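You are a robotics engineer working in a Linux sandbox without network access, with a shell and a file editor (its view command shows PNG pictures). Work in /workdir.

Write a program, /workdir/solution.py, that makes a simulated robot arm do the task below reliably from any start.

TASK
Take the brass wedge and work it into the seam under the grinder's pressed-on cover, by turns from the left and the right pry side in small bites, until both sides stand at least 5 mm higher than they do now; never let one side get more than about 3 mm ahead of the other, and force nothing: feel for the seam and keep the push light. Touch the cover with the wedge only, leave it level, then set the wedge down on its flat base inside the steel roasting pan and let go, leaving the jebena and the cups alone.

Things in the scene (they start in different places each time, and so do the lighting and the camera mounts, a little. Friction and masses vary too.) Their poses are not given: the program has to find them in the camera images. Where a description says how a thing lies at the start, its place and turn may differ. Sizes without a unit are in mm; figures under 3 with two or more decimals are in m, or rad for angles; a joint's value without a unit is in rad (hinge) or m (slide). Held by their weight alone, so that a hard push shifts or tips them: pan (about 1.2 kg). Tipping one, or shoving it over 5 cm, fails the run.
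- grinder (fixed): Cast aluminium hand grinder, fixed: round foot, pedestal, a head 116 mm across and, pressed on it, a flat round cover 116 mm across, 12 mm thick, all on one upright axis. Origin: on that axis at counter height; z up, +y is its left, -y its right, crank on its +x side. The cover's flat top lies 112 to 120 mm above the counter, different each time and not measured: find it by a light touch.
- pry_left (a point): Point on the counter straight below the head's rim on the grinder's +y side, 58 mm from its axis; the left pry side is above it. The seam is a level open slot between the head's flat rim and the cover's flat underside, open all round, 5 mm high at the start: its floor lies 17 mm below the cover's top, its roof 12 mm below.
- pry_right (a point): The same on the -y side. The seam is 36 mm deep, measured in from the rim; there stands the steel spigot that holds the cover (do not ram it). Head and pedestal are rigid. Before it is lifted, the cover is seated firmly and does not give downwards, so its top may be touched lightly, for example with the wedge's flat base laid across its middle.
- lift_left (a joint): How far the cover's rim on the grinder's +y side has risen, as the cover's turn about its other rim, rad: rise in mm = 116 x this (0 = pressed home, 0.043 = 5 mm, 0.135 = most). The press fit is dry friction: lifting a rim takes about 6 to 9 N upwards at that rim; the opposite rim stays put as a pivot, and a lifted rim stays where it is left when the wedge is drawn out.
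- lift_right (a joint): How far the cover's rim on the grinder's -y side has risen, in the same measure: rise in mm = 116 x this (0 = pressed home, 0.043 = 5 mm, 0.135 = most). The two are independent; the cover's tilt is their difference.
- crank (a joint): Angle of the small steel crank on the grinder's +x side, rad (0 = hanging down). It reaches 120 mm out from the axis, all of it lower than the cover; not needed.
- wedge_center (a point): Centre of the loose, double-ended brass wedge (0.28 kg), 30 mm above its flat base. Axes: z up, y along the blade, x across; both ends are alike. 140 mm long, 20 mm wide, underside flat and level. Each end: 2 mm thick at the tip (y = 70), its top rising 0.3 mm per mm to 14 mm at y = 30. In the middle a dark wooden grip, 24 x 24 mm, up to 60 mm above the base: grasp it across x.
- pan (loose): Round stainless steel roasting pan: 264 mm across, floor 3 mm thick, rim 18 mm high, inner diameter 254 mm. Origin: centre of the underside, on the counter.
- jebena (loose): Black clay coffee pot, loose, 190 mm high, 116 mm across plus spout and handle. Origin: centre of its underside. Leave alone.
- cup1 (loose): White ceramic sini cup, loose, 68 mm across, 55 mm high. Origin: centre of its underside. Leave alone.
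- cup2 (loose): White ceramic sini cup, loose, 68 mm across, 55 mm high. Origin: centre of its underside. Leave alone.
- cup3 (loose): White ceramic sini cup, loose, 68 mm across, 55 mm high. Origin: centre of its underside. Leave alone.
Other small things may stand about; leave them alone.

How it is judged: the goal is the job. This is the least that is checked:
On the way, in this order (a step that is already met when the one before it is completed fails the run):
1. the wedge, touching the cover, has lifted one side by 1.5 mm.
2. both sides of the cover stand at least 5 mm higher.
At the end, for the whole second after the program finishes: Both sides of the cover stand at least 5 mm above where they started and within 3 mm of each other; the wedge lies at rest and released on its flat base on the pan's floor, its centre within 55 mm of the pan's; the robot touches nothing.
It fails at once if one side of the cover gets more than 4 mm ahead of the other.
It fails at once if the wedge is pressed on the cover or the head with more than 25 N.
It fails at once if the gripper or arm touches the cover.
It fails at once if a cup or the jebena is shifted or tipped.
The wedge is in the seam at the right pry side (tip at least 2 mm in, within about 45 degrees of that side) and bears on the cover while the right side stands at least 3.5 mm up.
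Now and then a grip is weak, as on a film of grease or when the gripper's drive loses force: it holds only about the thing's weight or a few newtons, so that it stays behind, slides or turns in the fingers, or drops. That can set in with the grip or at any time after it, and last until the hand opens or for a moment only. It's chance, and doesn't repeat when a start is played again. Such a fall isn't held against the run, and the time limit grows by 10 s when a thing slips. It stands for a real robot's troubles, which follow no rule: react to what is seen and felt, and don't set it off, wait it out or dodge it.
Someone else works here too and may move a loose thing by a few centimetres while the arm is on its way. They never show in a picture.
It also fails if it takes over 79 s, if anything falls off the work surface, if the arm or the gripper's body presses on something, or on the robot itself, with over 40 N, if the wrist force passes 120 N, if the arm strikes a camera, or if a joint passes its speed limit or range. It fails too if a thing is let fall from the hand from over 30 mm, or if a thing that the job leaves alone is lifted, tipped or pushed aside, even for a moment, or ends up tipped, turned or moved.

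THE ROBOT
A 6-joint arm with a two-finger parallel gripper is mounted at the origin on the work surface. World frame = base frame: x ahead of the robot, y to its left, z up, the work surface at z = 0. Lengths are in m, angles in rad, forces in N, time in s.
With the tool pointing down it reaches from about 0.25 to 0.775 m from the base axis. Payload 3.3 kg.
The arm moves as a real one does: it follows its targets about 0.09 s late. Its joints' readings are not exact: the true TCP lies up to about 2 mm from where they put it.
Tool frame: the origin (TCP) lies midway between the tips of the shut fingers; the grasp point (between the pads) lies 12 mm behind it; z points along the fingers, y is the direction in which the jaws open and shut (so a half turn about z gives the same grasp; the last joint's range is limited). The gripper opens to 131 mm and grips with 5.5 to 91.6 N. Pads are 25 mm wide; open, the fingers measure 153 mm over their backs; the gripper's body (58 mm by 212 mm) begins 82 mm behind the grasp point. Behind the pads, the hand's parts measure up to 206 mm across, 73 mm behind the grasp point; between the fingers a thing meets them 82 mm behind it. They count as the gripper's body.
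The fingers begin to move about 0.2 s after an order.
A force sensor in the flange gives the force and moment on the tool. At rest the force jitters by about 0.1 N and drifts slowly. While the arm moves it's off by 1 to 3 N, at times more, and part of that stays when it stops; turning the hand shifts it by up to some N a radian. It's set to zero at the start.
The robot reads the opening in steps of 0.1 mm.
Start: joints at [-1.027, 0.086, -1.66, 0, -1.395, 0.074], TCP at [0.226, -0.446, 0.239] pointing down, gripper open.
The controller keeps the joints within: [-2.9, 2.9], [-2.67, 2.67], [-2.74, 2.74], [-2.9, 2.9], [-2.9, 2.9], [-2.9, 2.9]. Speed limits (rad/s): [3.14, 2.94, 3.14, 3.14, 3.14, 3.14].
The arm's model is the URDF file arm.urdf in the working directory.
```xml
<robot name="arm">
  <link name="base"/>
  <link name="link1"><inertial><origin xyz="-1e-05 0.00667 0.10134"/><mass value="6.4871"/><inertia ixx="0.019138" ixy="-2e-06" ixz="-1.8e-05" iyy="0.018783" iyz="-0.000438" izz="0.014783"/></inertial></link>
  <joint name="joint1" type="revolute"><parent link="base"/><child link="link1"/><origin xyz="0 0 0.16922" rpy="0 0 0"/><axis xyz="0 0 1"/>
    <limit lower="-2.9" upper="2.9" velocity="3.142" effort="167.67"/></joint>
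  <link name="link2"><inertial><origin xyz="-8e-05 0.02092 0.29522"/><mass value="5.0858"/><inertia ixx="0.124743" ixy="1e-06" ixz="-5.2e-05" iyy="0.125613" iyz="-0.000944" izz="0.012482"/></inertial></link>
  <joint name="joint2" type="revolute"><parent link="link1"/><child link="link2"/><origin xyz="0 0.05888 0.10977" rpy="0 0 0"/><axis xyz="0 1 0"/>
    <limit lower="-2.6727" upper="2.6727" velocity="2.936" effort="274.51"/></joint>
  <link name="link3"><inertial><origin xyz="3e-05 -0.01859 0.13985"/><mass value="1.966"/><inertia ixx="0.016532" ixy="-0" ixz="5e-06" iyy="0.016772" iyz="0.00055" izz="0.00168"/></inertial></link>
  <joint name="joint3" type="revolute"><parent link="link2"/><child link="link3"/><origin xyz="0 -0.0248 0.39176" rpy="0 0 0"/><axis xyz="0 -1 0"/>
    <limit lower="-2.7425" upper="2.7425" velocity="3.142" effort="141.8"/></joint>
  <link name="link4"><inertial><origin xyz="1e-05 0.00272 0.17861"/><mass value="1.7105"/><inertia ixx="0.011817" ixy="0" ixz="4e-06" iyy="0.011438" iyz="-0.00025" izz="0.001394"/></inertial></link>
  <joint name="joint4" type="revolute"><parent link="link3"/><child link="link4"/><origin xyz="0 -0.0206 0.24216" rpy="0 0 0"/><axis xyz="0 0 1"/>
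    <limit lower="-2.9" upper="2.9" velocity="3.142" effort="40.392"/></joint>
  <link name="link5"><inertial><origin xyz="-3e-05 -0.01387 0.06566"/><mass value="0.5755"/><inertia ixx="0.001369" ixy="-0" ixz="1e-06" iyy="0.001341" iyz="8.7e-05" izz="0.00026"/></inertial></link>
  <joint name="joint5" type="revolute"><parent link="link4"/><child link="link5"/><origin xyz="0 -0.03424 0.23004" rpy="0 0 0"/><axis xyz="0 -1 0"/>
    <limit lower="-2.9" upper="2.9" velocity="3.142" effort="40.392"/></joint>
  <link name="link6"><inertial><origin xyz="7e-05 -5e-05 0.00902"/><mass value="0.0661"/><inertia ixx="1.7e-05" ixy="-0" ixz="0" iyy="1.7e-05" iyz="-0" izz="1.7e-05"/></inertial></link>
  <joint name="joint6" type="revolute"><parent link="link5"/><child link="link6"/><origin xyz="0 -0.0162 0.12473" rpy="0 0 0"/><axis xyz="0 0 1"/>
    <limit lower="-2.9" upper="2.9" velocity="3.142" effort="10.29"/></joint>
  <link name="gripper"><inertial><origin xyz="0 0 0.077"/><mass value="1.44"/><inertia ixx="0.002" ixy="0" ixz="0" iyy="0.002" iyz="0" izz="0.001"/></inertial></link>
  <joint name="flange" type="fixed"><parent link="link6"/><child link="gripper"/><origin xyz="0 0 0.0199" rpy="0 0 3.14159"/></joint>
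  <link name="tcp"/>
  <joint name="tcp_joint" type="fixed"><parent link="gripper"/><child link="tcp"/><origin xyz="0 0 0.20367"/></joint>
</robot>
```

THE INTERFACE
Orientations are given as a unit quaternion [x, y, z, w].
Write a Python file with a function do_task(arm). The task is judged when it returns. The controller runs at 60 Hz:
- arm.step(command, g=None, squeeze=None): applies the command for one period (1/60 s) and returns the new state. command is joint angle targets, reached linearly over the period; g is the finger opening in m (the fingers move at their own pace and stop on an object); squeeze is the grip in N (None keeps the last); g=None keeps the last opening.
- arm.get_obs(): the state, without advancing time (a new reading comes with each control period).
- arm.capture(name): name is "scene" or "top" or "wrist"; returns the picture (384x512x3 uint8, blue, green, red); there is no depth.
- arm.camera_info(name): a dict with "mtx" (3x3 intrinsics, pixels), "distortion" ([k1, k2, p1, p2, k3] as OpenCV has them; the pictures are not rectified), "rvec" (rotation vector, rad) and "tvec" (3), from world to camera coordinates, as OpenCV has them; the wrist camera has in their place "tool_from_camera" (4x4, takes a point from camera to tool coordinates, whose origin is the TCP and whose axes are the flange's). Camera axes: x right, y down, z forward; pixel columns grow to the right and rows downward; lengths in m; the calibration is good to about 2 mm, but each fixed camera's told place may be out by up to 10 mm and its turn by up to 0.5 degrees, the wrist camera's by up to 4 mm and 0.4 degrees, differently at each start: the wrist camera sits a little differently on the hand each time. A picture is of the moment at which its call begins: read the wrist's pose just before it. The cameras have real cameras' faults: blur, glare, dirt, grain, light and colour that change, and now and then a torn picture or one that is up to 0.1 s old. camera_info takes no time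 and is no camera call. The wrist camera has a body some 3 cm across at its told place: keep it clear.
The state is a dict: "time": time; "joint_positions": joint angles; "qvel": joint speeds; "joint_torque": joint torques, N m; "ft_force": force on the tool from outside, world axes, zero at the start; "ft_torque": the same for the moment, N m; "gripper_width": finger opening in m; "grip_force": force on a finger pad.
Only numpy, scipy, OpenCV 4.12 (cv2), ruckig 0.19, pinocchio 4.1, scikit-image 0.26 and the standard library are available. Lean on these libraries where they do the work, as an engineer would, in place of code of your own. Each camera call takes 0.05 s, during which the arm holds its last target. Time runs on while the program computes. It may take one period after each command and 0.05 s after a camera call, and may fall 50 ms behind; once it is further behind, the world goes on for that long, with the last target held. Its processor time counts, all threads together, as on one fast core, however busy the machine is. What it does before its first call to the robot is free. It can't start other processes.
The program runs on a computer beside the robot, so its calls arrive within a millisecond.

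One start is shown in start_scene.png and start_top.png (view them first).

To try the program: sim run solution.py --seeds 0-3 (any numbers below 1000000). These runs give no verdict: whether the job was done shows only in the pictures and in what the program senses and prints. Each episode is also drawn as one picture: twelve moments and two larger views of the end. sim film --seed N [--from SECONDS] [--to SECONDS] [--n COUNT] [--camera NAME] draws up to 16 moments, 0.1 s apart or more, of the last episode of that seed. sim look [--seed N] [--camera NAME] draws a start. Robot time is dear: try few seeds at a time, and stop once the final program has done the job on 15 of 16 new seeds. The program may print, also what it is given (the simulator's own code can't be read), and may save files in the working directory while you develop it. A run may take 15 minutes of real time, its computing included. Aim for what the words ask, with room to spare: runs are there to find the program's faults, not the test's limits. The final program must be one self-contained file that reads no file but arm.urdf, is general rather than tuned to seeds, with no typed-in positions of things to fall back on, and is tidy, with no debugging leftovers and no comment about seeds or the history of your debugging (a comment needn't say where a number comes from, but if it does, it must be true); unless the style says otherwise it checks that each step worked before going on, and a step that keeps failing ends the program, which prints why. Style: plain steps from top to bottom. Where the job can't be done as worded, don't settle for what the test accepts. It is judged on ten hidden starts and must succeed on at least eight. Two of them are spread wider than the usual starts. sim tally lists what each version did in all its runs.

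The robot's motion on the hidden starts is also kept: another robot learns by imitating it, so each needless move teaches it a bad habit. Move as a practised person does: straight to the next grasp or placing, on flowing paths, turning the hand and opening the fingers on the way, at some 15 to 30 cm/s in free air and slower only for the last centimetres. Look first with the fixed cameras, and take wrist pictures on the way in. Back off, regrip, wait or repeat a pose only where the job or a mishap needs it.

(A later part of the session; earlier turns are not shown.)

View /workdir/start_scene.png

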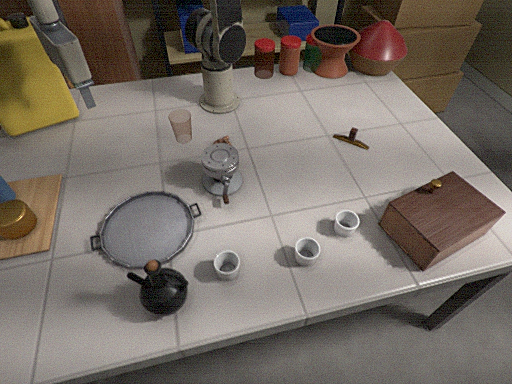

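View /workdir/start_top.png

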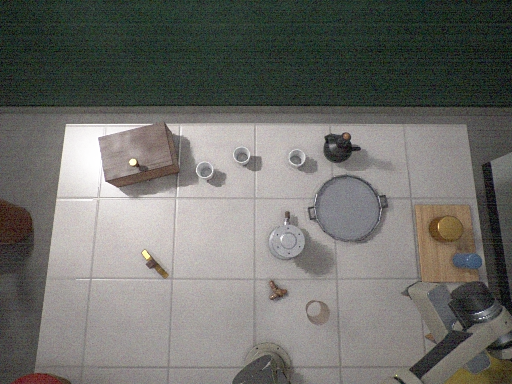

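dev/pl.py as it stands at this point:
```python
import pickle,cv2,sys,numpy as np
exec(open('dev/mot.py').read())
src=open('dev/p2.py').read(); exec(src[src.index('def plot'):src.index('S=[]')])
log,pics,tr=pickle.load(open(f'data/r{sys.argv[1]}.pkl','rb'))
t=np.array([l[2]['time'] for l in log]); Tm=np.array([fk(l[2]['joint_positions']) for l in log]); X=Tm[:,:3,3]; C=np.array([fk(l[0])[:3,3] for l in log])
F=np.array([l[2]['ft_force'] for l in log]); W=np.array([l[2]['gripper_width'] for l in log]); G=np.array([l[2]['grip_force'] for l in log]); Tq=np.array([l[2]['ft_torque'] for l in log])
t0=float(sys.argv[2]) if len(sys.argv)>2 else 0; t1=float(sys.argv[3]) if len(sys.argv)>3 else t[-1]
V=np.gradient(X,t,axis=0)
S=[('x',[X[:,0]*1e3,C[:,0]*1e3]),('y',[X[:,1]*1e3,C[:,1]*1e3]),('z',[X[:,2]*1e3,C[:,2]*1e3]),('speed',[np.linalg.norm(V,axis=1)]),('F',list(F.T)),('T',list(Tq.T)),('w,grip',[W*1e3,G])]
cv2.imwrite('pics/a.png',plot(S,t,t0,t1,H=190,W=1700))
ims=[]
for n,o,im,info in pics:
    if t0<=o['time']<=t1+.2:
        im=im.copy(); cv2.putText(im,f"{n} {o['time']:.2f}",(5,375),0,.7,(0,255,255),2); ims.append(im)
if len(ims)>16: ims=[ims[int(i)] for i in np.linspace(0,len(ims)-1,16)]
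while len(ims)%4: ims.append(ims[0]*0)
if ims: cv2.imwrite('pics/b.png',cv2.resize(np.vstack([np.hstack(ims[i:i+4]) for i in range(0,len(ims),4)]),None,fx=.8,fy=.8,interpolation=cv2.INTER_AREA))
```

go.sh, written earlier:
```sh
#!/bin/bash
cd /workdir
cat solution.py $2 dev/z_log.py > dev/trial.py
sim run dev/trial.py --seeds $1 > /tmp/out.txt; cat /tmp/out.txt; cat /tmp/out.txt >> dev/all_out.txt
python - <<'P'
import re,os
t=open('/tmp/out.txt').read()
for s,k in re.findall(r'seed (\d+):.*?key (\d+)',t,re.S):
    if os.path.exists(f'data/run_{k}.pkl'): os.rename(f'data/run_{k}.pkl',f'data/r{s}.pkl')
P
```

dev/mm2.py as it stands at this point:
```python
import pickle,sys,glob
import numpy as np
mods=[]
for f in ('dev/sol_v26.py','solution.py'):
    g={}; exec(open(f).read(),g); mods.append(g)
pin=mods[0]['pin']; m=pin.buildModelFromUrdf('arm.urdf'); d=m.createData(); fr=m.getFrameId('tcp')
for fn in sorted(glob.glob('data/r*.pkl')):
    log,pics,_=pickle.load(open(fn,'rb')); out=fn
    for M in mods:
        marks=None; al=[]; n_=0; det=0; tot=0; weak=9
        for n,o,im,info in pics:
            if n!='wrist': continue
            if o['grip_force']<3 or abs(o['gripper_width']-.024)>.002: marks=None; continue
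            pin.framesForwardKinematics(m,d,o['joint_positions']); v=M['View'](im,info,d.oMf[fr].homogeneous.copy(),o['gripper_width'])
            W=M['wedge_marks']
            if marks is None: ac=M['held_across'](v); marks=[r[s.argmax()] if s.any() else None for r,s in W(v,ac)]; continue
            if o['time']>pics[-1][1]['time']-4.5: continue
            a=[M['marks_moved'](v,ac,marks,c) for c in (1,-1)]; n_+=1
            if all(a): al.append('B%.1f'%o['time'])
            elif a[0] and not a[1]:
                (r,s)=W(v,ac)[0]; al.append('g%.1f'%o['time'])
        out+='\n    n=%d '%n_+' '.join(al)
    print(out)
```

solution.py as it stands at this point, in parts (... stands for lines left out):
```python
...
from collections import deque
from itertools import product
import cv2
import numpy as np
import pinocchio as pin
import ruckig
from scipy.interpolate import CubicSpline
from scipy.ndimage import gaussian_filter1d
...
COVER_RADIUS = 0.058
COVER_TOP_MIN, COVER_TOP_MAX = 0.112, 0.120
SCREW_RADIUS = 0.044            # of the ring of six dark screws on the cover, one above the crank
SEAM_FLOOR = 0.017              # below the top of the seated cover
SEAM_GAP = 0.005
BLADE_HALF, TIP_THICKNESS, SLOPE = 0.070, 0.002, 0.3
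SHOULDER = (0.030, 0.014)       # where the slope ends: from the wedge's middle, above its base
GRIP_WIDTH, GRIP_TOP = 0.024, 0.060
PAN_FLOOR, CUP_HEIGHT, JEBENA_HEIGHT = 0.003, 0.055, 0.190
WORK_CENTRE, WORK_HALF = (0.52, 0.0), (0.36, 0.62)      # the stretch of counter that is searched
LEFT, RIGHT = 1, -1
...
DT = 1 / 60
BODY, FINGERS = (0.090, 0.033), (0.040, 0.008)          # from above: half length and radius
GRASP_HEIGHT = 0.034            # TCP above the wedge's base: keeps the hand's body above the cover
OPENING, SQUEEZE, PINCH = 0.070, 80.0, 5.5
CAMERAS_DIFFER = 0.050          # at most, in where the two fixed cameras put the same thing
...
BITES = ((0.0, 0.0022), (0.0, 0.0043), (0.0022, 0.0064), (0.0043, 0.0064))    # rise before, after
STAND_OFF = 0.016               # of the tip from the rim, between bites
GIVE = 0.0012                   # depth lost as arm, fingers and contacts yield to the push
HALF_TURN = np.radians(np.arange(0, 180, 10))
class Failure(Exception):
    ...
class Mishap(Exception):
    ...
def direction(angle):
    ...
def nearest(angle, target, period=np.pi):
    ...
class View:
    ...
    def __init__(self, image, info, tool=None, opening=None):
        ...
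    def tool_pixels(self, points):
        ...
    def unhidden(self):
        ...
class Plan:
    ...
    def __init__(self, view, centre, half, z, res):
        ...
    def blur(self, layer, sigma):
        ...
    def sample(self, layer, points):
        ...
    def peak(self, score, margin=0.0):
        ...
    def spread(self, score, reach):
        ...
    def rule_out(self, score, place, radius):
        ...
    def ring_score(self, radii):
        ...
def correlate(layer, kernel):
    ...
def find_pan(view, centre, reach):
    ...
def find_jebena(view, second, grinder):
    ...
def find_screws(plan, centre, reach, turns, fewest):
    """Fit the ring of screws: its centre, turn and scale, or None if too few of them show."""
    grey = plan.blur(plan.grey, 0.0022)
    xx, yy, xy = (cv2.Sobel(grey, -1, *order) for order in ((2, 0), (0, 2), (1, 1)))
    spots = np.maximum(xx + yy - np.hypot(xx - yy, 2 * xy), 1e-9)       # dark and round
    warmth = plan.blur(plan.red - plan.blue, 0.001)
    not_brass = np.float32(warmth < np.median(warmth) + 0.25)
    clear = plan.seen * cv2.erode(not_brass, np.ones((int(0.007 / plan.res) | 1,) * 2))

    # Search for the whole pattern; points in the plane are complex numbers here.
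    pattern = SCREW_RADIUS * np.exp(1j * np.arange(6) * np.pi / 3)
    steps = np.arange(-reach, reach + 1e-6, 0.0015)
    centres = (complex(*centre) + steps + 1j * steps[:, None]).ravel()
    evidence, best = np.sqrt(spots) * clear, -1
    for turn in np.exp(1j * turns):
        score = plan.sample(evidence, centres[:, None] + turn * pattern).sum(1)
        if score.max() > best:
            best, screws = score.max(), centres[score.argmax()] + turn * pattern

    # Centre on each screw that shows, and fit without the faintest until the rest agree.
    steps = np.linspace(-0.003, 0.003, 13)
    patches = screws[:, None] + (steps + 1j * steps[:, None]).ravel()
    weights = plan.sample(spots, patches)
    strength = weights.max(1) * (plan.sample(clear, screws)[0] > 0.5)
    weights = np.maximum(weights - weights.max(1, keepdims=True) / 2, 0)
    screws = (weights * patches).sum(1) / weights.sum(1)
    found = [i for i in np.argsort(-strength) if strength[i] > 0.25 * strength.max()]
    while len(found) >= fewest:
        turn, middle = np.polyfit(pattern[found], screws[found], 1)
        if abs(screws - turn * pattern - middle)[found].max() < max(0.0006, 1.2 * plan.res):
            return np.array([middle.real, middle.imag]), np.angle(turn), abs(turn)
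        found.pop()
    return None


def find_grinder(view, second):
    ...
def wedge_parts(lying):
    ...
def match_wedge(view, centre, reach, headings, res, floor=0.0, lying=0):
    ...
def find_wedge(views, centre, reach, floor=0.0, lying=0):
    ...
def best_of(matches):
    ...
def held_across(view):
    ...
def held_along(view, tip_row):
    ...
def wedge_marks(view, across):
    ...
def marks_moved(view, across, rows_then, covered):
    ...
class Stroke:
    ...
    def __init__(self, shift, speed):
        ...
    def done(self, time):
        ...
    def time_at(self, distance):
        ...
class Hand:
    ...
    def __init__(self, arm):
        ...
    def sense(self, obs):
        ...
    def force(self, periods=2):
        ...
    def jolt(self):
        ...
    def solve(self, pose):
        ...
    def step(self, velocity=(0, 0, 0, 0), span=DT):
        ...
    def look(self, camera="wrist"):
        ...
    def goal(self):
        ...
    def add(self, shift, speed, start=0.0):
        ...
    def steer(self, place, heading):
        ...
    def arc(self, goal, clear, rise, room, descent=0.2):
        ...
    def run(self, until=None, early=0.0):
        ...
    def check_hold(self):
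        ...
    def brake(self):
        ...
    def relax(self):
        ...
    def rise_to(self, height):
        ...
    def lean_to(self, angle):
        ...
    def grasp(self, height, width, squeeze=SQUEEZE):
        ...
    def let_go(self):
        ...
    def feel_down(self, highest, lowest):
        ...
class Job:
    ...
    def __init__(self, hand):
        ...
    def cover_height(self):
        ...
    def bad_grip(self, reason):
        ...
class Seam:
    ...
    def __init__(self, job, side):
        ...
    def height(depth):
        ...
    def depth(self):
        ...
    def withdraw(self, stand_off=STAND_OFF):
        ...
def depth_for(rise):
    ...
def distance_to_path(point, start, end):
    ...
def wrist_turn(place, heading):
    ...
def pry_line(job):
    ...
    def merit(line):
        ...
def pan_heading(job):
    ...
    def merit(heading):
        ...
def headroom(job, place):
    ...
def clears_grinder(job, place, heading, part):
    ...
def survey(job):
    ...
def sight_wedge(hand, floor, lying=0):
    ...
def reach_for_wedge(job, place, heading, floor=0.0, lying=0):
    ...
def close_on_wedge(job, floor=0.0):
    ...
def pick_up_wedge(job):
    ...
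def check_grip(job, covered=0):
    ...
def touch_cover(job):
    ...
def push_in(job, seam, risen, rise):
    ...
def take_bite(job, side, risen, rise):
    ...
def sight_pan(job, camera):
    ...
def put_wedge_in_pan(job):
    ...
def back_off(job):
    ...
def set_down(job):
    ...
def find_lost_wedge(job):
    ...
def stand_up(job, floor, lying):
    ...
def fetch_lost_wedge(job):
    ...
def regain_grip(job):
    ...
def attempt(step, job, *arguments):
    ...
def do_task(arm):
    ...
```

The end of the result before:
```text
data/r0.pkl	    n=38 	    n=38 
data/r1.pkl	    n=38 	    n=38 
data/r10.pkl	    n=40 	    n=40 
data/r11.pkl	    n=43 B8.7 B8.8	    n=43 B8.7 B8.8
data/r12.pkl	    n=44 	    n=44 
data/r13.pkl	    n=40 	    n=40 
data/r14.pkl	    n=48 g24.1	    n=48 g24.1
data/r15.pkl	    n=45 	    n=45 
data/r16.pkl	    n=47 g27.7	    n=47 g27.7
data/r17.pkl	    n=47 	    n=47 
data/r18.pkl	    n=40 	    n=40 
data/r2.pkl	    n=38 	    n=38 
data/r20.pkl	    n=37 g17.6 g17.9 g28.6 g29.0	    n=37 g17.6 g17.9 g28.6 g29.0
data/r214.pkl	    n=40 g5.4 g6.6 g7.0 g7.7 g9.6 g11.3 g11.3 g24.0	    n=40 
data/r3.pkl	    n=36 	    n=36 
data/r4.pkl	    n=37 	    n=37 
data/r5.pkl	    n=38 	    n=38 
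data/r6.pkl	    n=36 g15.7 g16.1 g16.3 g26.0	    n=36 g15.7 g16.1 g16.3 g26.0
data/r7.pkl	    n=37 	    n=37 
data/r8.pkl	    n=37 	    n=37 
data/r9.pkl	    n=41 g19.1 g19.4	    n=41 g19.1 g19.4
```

```bash
cd /workdir && md5sum solution.py && sim run solution.py --seeds 300-303 | tee dev/final2.txt | grep -v drawn && sim run solution.py --seeds 304-307 | tee -a dev/final2.txt | grep -v drawn
```

```text
590ca41635b06251d3d10cc60c38763d  solution.py
seed 300: ran (31.85 s, 0.07 s of it while the program computed)
  peaks (forces smoothed over 0.04 s; joint_speed as a share of its limit): {'wrist_N': 8.9, 'joint_speed': 0.39}; upsets: ['wedge was moved 15 mm at 2.6 s']
  printed:
    Left side up 2.2 mm: the cover bore on the wedge from 10.6 to 18.6 mm in, push up to 5.2 N
    Right side up 4.3 mm: the cover bore on the wedge from 11.0 to 25.6 mm in, push up to 5.5 N
    Left side up 6.4 mm: the cover bore on the wedge from 18.5 to 32.7 mm in, push up to 5.2 N
    Right side up 6.4 mm: the cover bore on the wedge from 25.4 to 32.6 mm in, push up to 5.3 N
    The wedge stands in the pan, 4 mm from its centre
seed 301: ran (31.74 s, 0.12 s of it while the program computed)
  peaks (forces smoothed over 0.04 s; joint_speed as a share of its limit): {'wrist_N': 12.18, 'joint_speed': 0.52}; upsets: ['wedge was moved 23 mm at 1.4 s']
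  printed:
    Right side up 2.2 mm: the cover bore on the wedge from 10.0 to 18.8 mm in, push up to 6.3 N
    Left side up 4.3 mm: the cover bore on the wedge from 11.2 to 25.5 mm in, push up to 6.5 N
    Right side up 6.4 mm: the cover bore on the wedge from 18.6 to 32.7 mm in, push up to 5.9 N
    Left side up 6.4 mm: the cover bore on the wedge from 25.4 to 32.6 mm in, push up to 6.3 N
    The wedge stands in the pan, 16 mm from its centre
seed 302: ran (41.68 s, 0.12 s of it while the program computed)
  peaks (forces smoothed over 0.04 s; joint_speed as a share of its limit): {'wrist_N': 10.41, 'joint_speed': 0.23}; upsets: ['wedge was moved 35 mm at 3.4 s']
  printed:
    At 8.5 s, in touch_cover: the wrist camera does not show the cover's screws
    Left side up 2.2 mm: the cover bore on the wedge from 9.4 to 18.6 mm in, push up to 6.2 N
    Right side up 4.3 mm: the cover bore on the wedge from 9.7 to 25.6 mm in, push up to 6.4 N
    Left side up 6.4 mm: the cover bore on the wedge from 18.5 to 32.7 mm in, push up to 5.7 N
    Right side up 6.4 mm: the cover bore on the wedge from 25.2 to 32.6 mm in, push up to 6.3 N
    The wedge stands in the pan, 11 mm from its centre
seed 303: ran (33.0 s, 0.12 s of it while the program computed)
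  peaks (forces smoothed over 0.04 s; joint_speed as a share of its limit): {'wrist_N': 8.96, 'joint_speed': 0.22}
  printed:
    Left side up 2.2 mm: the cover bore on the wedge from 9.7 to 18.6 mm in, push up to 6.4 N
    Right side up 4.3 mm: the cover bore on the wedge from 10.9 to 25.6 mm in, push up to 7.2 N
    Left side up 6.4 mm: the cover bore on the wedge from 18.6 to 32.7 mm in, push up to 6.3 N
    Right side up 6.4 mm: the cover bore on the wedge from 25.3 to 32.6 mm in, push up to 6.7 N
    The wedge stands in the pan, 7 mm from its centre
4 run
seed 304: ran (31.92 s, 0.12 s of it while the program computed)
  peaks (forces smoothed over 0.04 s; joint_speed as a share of its limit): {'wrist_N': 10.23, 'joint_speed': 0.2}
  printed:
    Right side up 2.2 mm: the cover bore on the wedge from 10.6 to 18.7 mm in, push up to 6.2 N
    Left side up 4.3 mm: the cover bore on the wedge from 9.6 to 25.5 mm in, push up to 6.1 N
    Right side up 6.4 mm: the cover bore on the wedge from 18.3 to 32.7 mm in, push up to 6.3 N
    Left side up 6.4 mm: the cover bore on the wedge from 25.3 to 32.6 mm in, push up to 5.9 N
    The wedge stands in the pan, 7 mm from its centre
seed 305: ran (32.61 s, 0.07 s of it while the program computed)
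  peaks (forces smoothed over 0.04 s; joint_speed as a share of its limit): {'wrist_N': 12.47, 'joint_speed': 0.26}; upsets: ['wedge was moved 32 mm at 2.7 s']
  printed:
    Left side up 2.2 mm: the cover bore on the wedge from 9.5 to 18.6 mm in, push up to 7.2 N
    Right side up 4.3 mm: the cover bore on the wedge from 11.2 to 25.5 mm in, push up to 6.3 N
    Left side up 6.4 mm: the cover bore on the wedge from 18.3 to 32.6 mm in, push up to 7.5 N
    Right side up 6.4 mm: the cover bore on the wedge from 25.3 to 32.5 mm in, push up to 6.5 N
    The wedge stands in the pan, 12 mm from its centre
seed 306: ran (42.61 s, 0.12 s of it while the program computed)
  peaks (forces smoothed over 0.04 s; joint_speed as a share of its limit): {'wrist_N': 12.38, 'joint_speed': 0.28}; upsets: ['wedge was moved 31 mm at 3.1 s']
  printed:
    Left side up 2.2 mm: the cover bore on the wedge from 9.9 to 18.6 mm in, push up to 7.1 N
    At 16.6 s, in take_bite: the wedge has slipped in the fingers
    Right side up 4.3 mm: the cover bore on the wedge from 19.9 to 25.6 mm in, push up to 6.5 N
    Left side up 6.4 mm: the cover bore on the wedge from 17.8 to 32.7 mm in, push up to 6.4 N
    Right side up 6.4 mm: the cover bore on the wedge from 25.2 to 32.6 mm in, push up to 6.7 N
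    The wedge stands in the pan, 11 mm from its centre
seed 307: ran (31.39 s, 0.12 s of it while the program computed)
  peaks (forces smoothed over 0.04 s; joint_speed as a share of its limit): {'wrist_N': 14.12, 'joint_speed': 0.55}
  printed:
    Right side up 2.2 mm: the cover bore on the wedge from 10.8 to 18.6 mm in, push up to 5.5 N
    Left side up 4.3 mm: the cover bore on the wedge from 9.5 to 25.6 mm in, push up to 7.1 N
    Right side up 6.4 mm: the cover bore on the wedge from 18.5 to 32.9 mm in, push up to 5.9 N
    Left side up 6.4 mm: the cover bore on the wedge from 30.2 to 32.5 mm in, push up to 5.5 N
    The wedge stands in the pan, 18 mm from its centre
4 run
```

```bash
cd /workdir && sim film --seed 302 --from 7.5 --to 17 --n 12 --camera wrist; sim film --seed 306 --from 15 --to 17.5 --n 12 --camera wrist; sim film --seed 307 --from 21.5 --to 27.5 --n 16 --camera wrist
```

```text
picture: /workdir/pics/part_4_302.png
picture: /workdir/pics/part_5_306.png
picture: /workdir/pics/part_6_307.png
```

View /workdir/pics/part_4_302.png

View /workdir/pics/part_5_306.png

View /workdir/pics/part_6_307.png

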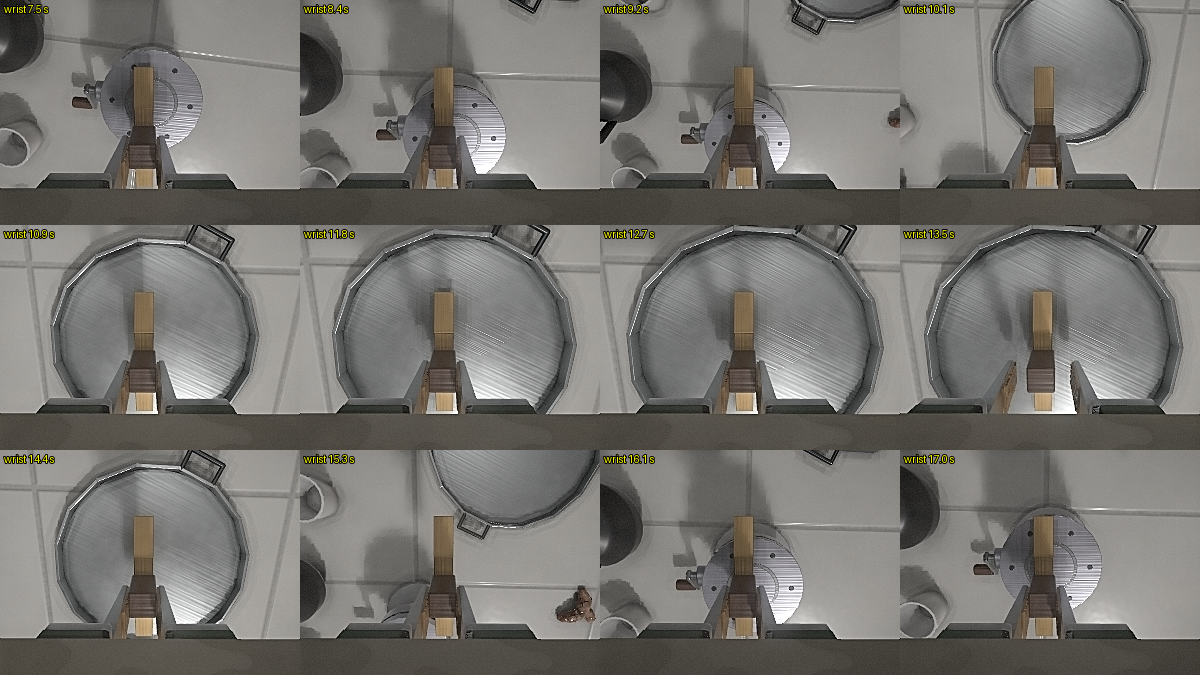

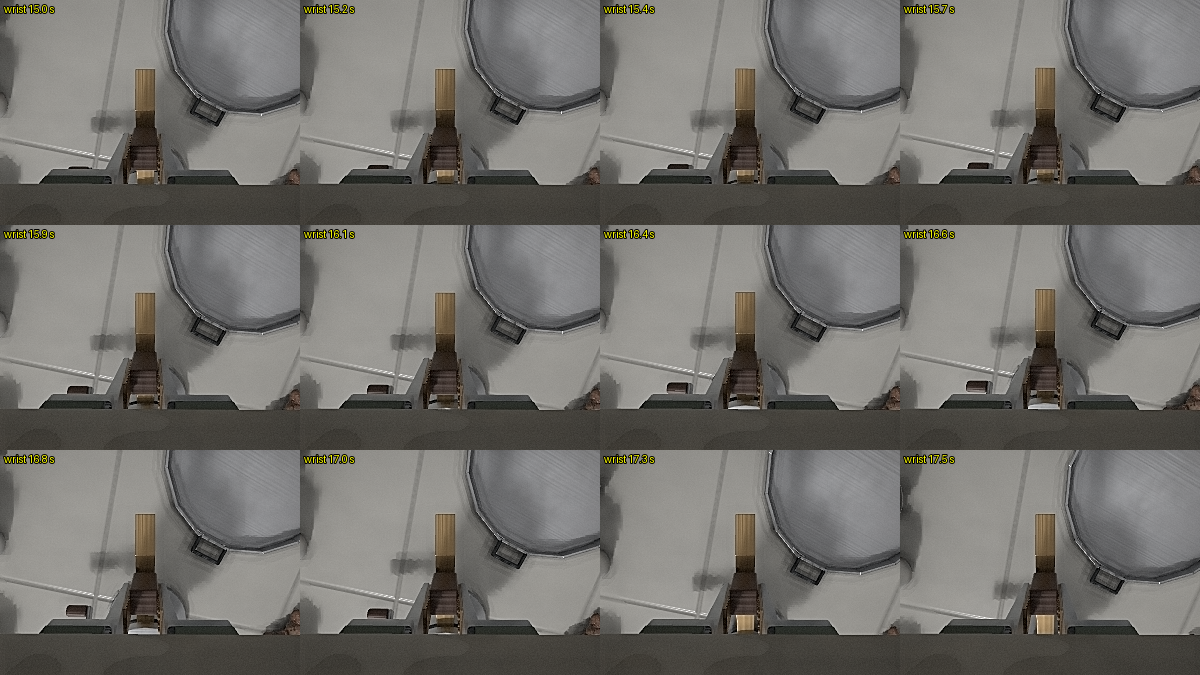

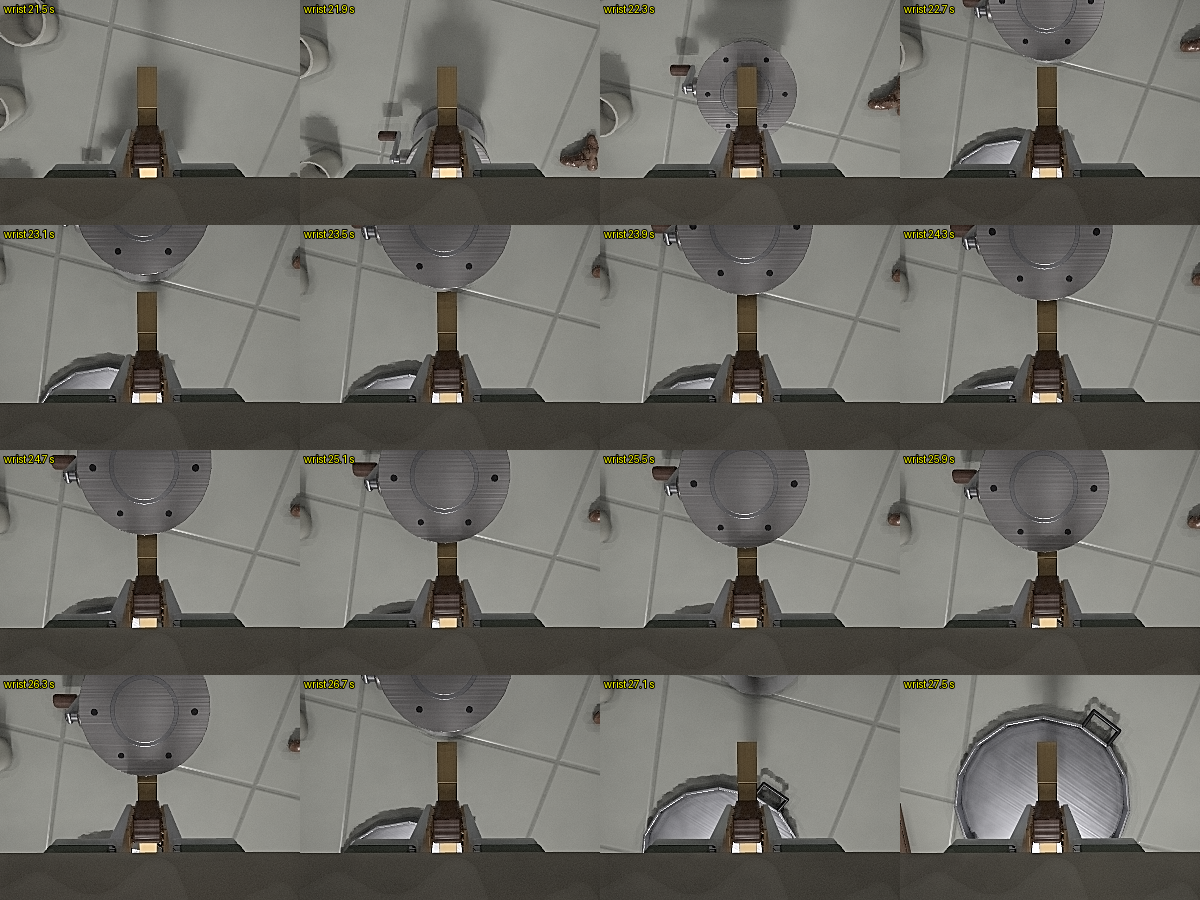

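```bash
cd /workdir && dev/go.sh 302,307 dev/y_measure.py; python dev/pl.py 307 16 27
```

View /workdir/pics/a.png

```text
seed 302: ran (48.39 s, 0.26 s of it while the program computed)
  peaks (forces smoothed over 0.04 s; joint_speed as a share of its limit): {'wrist_N': 10.62, 'joint_speed': 0.23}; upsets: ['wedge was moved 35 mm at 3.4 s']
  printed:
    At 8.5 s, in touch_cover: the wrist camera does not show the cover's screws
    Left side up 2.2 mm: the cover bore on the wedge from 9.4 to 18.6 mm in, push up to 6.3 N
    Right side up 4.3 mm: the cover bore on the wedge from 10.1 to 25.7 mm in, push up to 6.8 N
    Left side up 6.4 mm: the cover bore on the wedge from 18.5 to 32.7 mm in, push up to 6.1 N
    Right side up 6.4 mm: the cover bore on the wedge from 25.1 to 32.6 mm in, push up to 6.1 N
    MEASURED rise side -1 6.76
    MEASURED rise side 1 6.66
    The wedge stands in the pan, 11 mm from its centre
    key 792949 end 46.9583
seed 307: ran (37.96 s, 0.23 s of it while the program computed)
  peaks (forces smoothed over 0.04 s; joint_speed as a share of its limit): {'wrist_N': 11.34, 'joint_speed': 0.55}
  printed:
    Right side up 2.2 mm: the cover bore on the wedge from 10.7 to 18.6 mm in, push up to 5.4 N
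    Left side up 4.3 mm: the cover bore on the wedge from 9.5 to 25.6 mm in, push up to 7.1 N
    Right side up 6.4 mm: the cover bore on the wedge from 18.6 to 32.8 mm in, push up to 5.8 N
    Left side up 6.4 mm: the cover bore on the wedge from 30.1 to 32.6 mm in, push up to 5.7 N
    MEASURED rise side 1 6.54
    MEASURED rise side -1 6.44
    The wedge stands in the pan, 12 mm from its centre
    key 1248281 end 36.55
seed 302 drawn, picture: /workdir/pics/film_111_302.png
seed 307 drawn, picture: /workdir/pics/film_111_307.png
2 run
```

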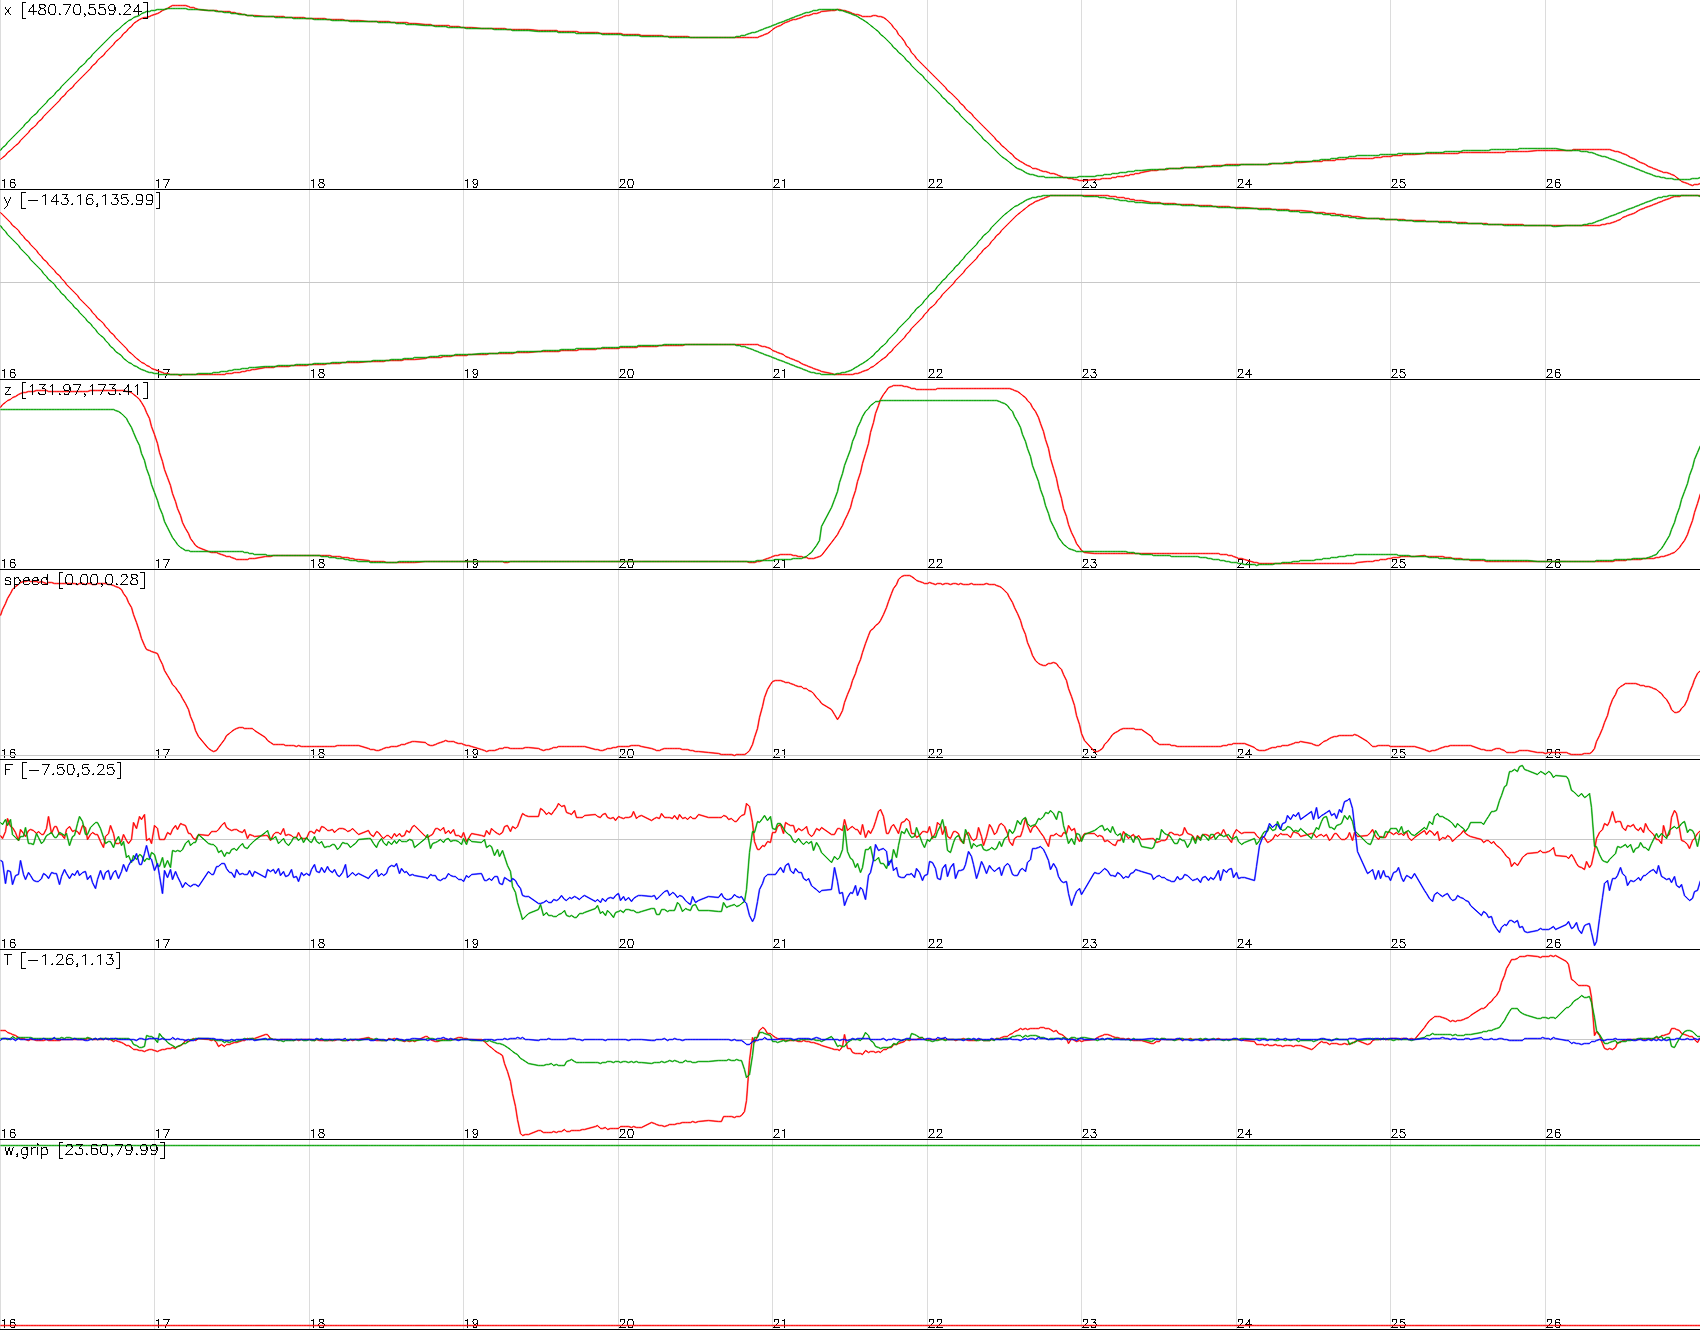

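```bash
cd /workdir && cat > dev/sc1.py <<'E'
import pickle,sys
src=open('solution.py').read().replace("    while len(found) >= fewest:","    DBG.append((screws,strength,list(found),spots,clear))\n    while len(found) >= fewest:")
DBG=[]; exec(src)
log,pics,_=pickle.load(open('data/r302.pkl','rb'))
m=pin.buildModelFromUrdf('arm.urdf'); d=m.createData(); f=m.getFrameId('tcp')
g=find_grinder(View(pics[0][2],pics[0][3]),View(pics[1][2],pics[1][3])); print(g)
ims=[]
for n,o,im,info in pics:
    if n!='wrist' or o['grip_force']<3: continue
    pin.framesForwardKinematics(m,d,o['joint_positions']); T=d.oMf[f].homogeneous.copy()
    if np.linalg.norm(T[:2,3]-g[0])>.01: continue
    v=View(im,info,T,o['gripper_width']); top=T[2,3]-.033
    P=Plan(v,g[0],.085,top,.0007); r=find_screws(P,g[0],.03,g[1]+np.radians(np.arange(-6,7,2)),2)
    sc,st,fo,spots,clear=DBG[-1]; print(o['time'],round(top,4),r,st.round(3),fo)
    a=np.clip(np.exp(np.dstack([P.blue,P.green,P.red]))-12,0,255).astype(np.uint8); a=cv2.resize(a,None,fx=2,fy=2)
    b=cv2.resize(cv2.cvtColor(np.clip(np.sqrt(spots)*(.3+.7*clear)*400,0,255).astype(np.uint8),cv2.COLOR_GRAY2BGR),None,fx=2,fy=2)
    for i,s in enumerate(sc):
        c=np.int32(2*(np.array([s.real,s.imag])-P.corner)/P.res); cv2.circle(a,c,10,(0,255,0) if i in fo else (0,0,255),1)
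    ims.append(np.vstack([a,b]))
cv2.imwrite('pics/a.png',np.hstack(ims))
E
python dev/sc1.py
```

View /workdir/pics/a.png

```text
(array([ 0.57951077, -0.0186086 ]), np.float64(0.03348929704980825))
8.3583 0.1172 None [0.    0.    0.    0.041 0.18  0.   ] [np.int64(4)]
8.4083 0.1171 None [0.    0.    0.    0.045 0.18  0.   ] [np.int64(4)]
8.4583 0.1171 None [0.    0.    0.    0.034 0.173 0.   ] [np.int64(4)]
16.7083 0.1164 (array([ 0.56867456, -0.00886881]), np.float64(0.04709281214216575), np.float64(1.009509131243402)) [0.    0.    0.    0.045 0.176 0.   ] [np.int64(4), np.int64(3)]
```

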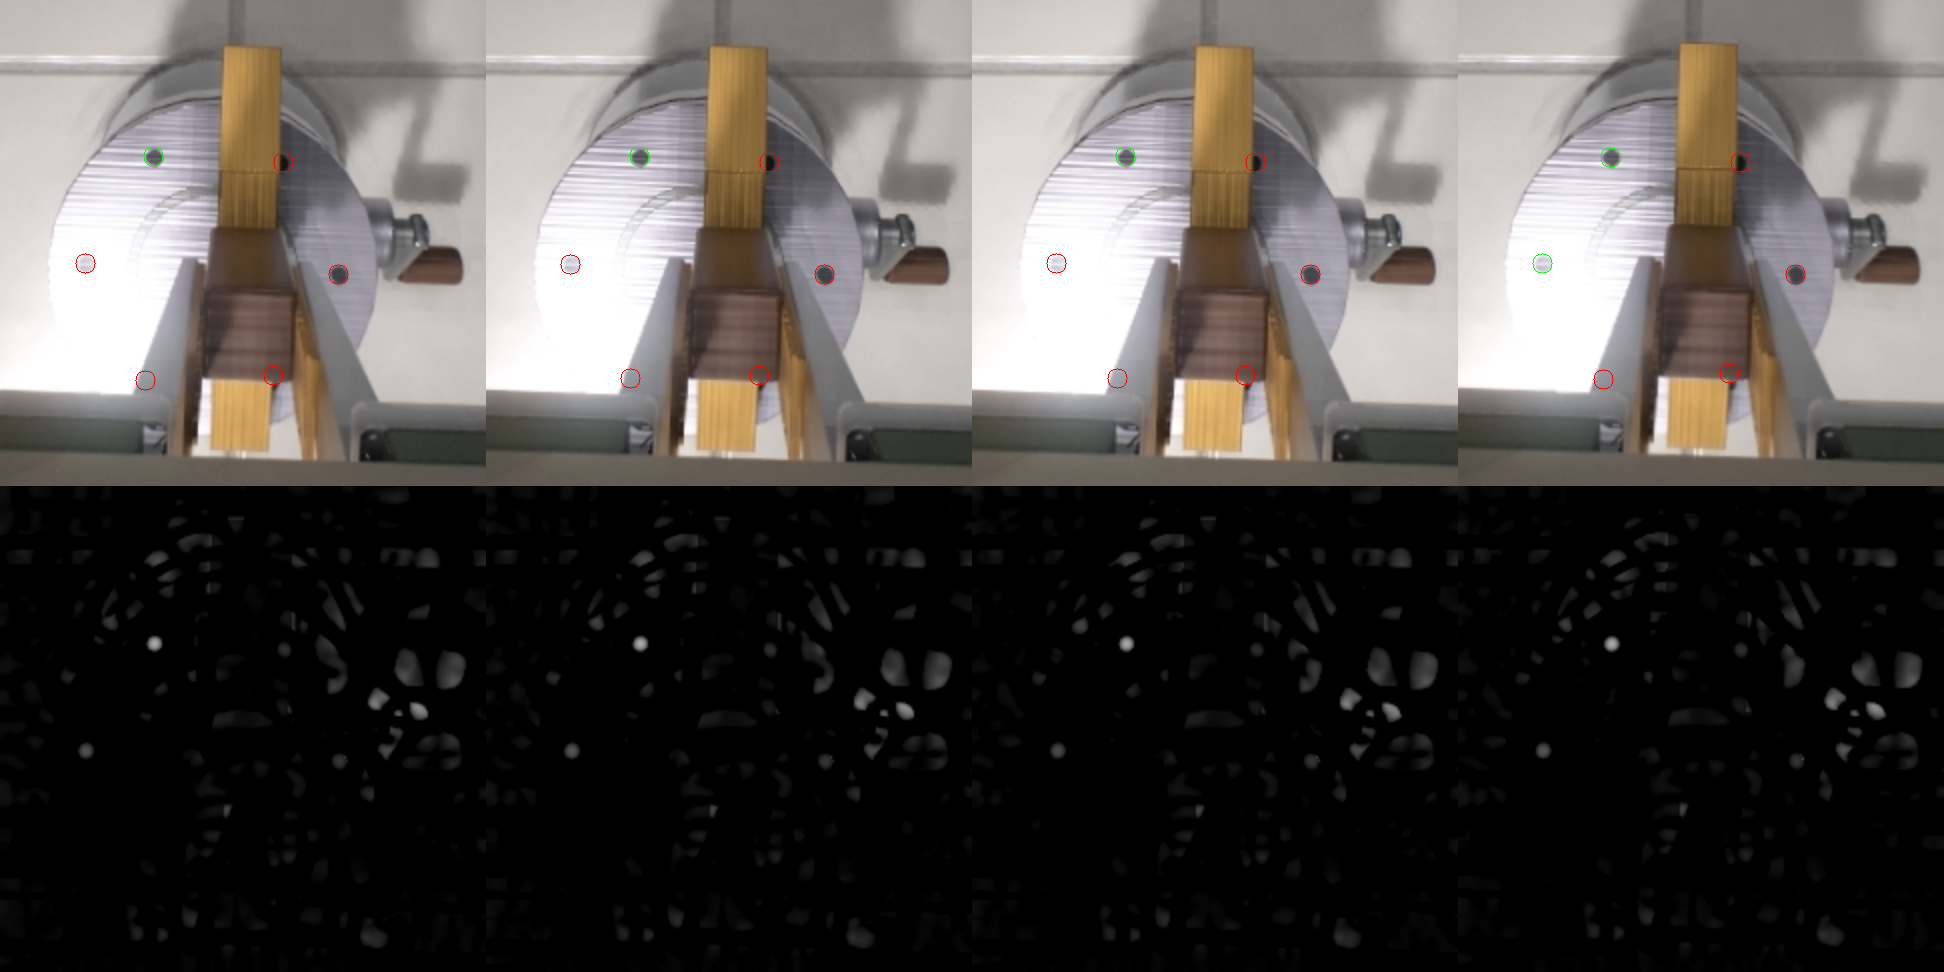

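```bash
cd /workdir && cat > dev/sc2.py <<'E'
import pickle,sys,glob
import numpy as np
base=open('solution.py').read().replace("            return np.array([middle.real, middle.imag]), np.angle(turn), abs(turn)","            N[:]=[len(found),strength[found].min()/strength.max(),sorted(map(int,found))]; return np.array([middle.real, middle.imag]), np.angle(turn), abs(turn)")
B=base.replace("0.25 * strength.max()","0.12 * strength.max()")
C=B.replace("(plan.sample(clear, screws)[0] > 0.5)","(plan.sample(cv2.erode(not_brass, np.ones((int(0.007 / plan.res) | 1,) * 2)), screws)[0] > 0.5)")
mods=[]
for s in (base,B,C):
    g={'N':[]}; exec(s,g); mods.append(g)
M=mods[0]; pin=M['pin']; View=M['View']
m=pin.buildModelFromUrdf('arm.urdf'); d=m.createData(); f=m.getFrameId('tcp')
for fn in sorted(glob.glob('data/r*.pkl')):
    log,pics,_=pickle.load(open(fn,'rb'))
    g=M['find_grinder'](View(pics[0][2],pics[0][3]),View(pics[1][2],pics[1][3]))
    if g is None: print(fn,'none'); continue
    for n,o,im,info in pics:
        if n!='wrist' or o['grip_force']<3: continue
        pin.framesForwardKinematics(m,d,o['joint_positions']); T=d.oMf[f].homogeneous.copy()
        if np.linalg.norm(T[:2,3]-g[0])>.01 or T[2,3]>.158: continue
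        v=View(im,info,T,o['gripper_width']); top=T[2,3]-.033; out=fn; ref=None
        for X in mods[::-1]:
            r=X['find_screws'](X['Plan'](v,g[0],.085,top,.0007),g[0],.03,g[1]+np.radians(np.arange(-6,7,2)),2)
            if r is None: out+=' | None'; continue
            c=v.eye[:2]+(r[0]-v.eye[:2])/r[2]; ref=c if ref is None else ref
            out+=' | n%d w%.2f %s s%.3f d%.1f'%(*X['N'],r[2],1e3*np.linalg.norm(c-ref))
        print(out); break
E
python dev/sc2.py
```

```text
data/r0.pkl | n4 w0.42 [0, 3, 4, 5] s1.009 d0.0 | n4 w0.42 [0, 3, 4, 5] s1.009 d0.0 | n4 w0.42 [0, 3, 4, 5] s1.009 d0.0
data/r1.pkl | n4 w0.72 [0, 3, 4, 5] s1.006 d0.0 | n4 w0.72 [0, 3, 4, 5] s1.006 d0.0 | n4 w0.72 [0, 3, 4, 5] s1.006 d0.0
data/r10.pkl | n4 w0.91 [0, 3, 4, 5] s0.995 d0.0 | n4 w0.91 [0, 3, 4, 5] s0.995 d0.0 | n4 w0.91 [0, 3, 4, 5] s0.995 d0.0
data/r11.pkl | n3 w0.92 [0, 3, 5] s0.998 d0.0 | n3 w0.92 [0, 3, 5] s0.998 d0.0 | n3 w0.92 [0, 3, 5] s0.998 d0.0
data/r12.pkl | n4 w0.81 [0, 3, 4, 5] s1.015 d0.0 | n4 w0.81 [0, 3, 4, 5] s1.015 d0.0 | n4 w0.81 [0, 3, 4, 5] s1.015 d0.0
data/r13.pkl | n3 w0.97 [0, 2, 3] s1.011 d0.0 | n3 w0.97 [0, 2, 3] s1.011 d0.0 | n3 w0.97 [0, 2, 3] s1.011 d0.0
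data/r14.pkl | n4 w0.64 [0, 3, 4, 5] s1.006 d0.0 | n4 w0.64 [0, 3, 4, 5] s1.006 d0.0 | n4 w0.64 [0, 3, 4, 5] s1.006 d0.0
data/r15.pkl | n4 w0.39 [0, 1, 2, 3] s1.019 d0.0 | n4 w0.39 [0, 1, 2, 3] s1.019 d0.0 | n4 w0.39 [0, 1, 2, 3] s1.019 d0.0
data/r16.pkl | n4 w0.70 [0, 3, 4, 5] s1.011 d0.0 | n4 w0.70 [0, 3, 4, 5] s1.011 d0.0 | n4 w0.70 [0, 3, 4, 5] s1.011 d0.0
data/r17.pkl | n3 w0.86 [0, 3, 5] s1.015 d0.0 | n3 w0.86 [0, 3, 5] s1.015 d0.0 | n3 w0.86 [0, 3, 5] s1.015 d0.0
data/r18.pkl | n4 w0.33 [0, 1, 2, 3] s1.016 d0.0 | n4 w0.33 [0, 1, 2, 3] s1.016 d0.0 | n4 w0.33 [0, 1, 2, 3] s1.016 d0.0
data/r2.pkl | n4 w0.19 [0, 2, 3, 4] s1.003 d0.0 | n3 w0.92 [0, 3, 4] s1.003 d0.2 | n3 w0.92 [0, 3, 4] s1.003 d0.2
data/r20.pkl | n3 w0.85 [0, 3, 4] s1.012 d0.0 | n3 w0.85 [0, 3, 4] s1.012 d0.0 | n3 w0.85 [0, 3, 4] s1.012 d0.0
data/r214.pkl | n4 w0.73 [0, 3, 4, 5] s0.997 d0.0 | n4 w0.73 [0, 3, 4, 5] s0.997 d0.0 | n4 w0.73 [0, 3, 4, 5] s0.997 d0.0
data/r3.pkl | n4 w0.83 [0, 3, 4, 5] s1.006 d0.0 | n4 w0.83 [0, 3, 4, 5] s1.006 d0.0 | n4 w0.83 [0, 3, 4, 5] s1.006 d0.0
data/r302.pkl | n3 w0.21 [0, 3, 4] s1.008 d0.0 | n2 w0.23 [3, 4] s1.013 d0.3 | None
data/r307.pkl | n4 w0.93 [0, 3, 4, 5] s0.998 d0.0 | n4 w0.93 [0, 3, 4, 5] s0.998 d0.0 | n4 w0.93 [0, 3, 4, 5] s0.998 d0.0
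data/r4.pkl | n4 w0.87 [0, 3, 4, 5] s0.991 d0.0 | n4 w0.87 [0, 3, 4, 5] s0.991 d0.0 | n4 w0.87 [0, 3, 4, 5] s0.991 d0.0
data/r5.pkl | n4 w0.89 [0, 1, 2, 3] s0.997 d0.0 | n4 w0.89 [0, 1, 2, 3] s0.997 d0.0 | n4 w0.89 [0, 1, 2, 3] s0.997 d0.0
data/r6.pkl | n4 w0.13 [0, 3, 4, 5] s1.015 d0.0 | n4 w0.13 [0, 3, 4, 5] s1.015 d0.0 | n3 w0.82 [0, 3, 4] s1.015 d0.0
data/r7.pkl | n4 w0.57 [0, 3, 4, 5] s1.009 d0.0 | n4 w0.57 [0, 3, 4, 5] s1.009 d0.0 | n4 w0.57 [0, 3, 4, 5] s1.009 d0.0
data/r8.pkl | n4 w0.88 [0, 1, 2, 3] s1.009 d0.0 | n4 w0.88 [0, 1, 2, 3] s1.009 d0.0 | n4 w0.88 [0, 1, 2, 3] s1.009 d0.0
data/r9.pkl | n4 w0.33 [0, 2, 3, 4] s1.009 d0.0 | n3 w0.33 [2, 3, 4] s1.001 d1.0 | n3 w0.33 [2, 3, 4] s1.001 d1.0
```

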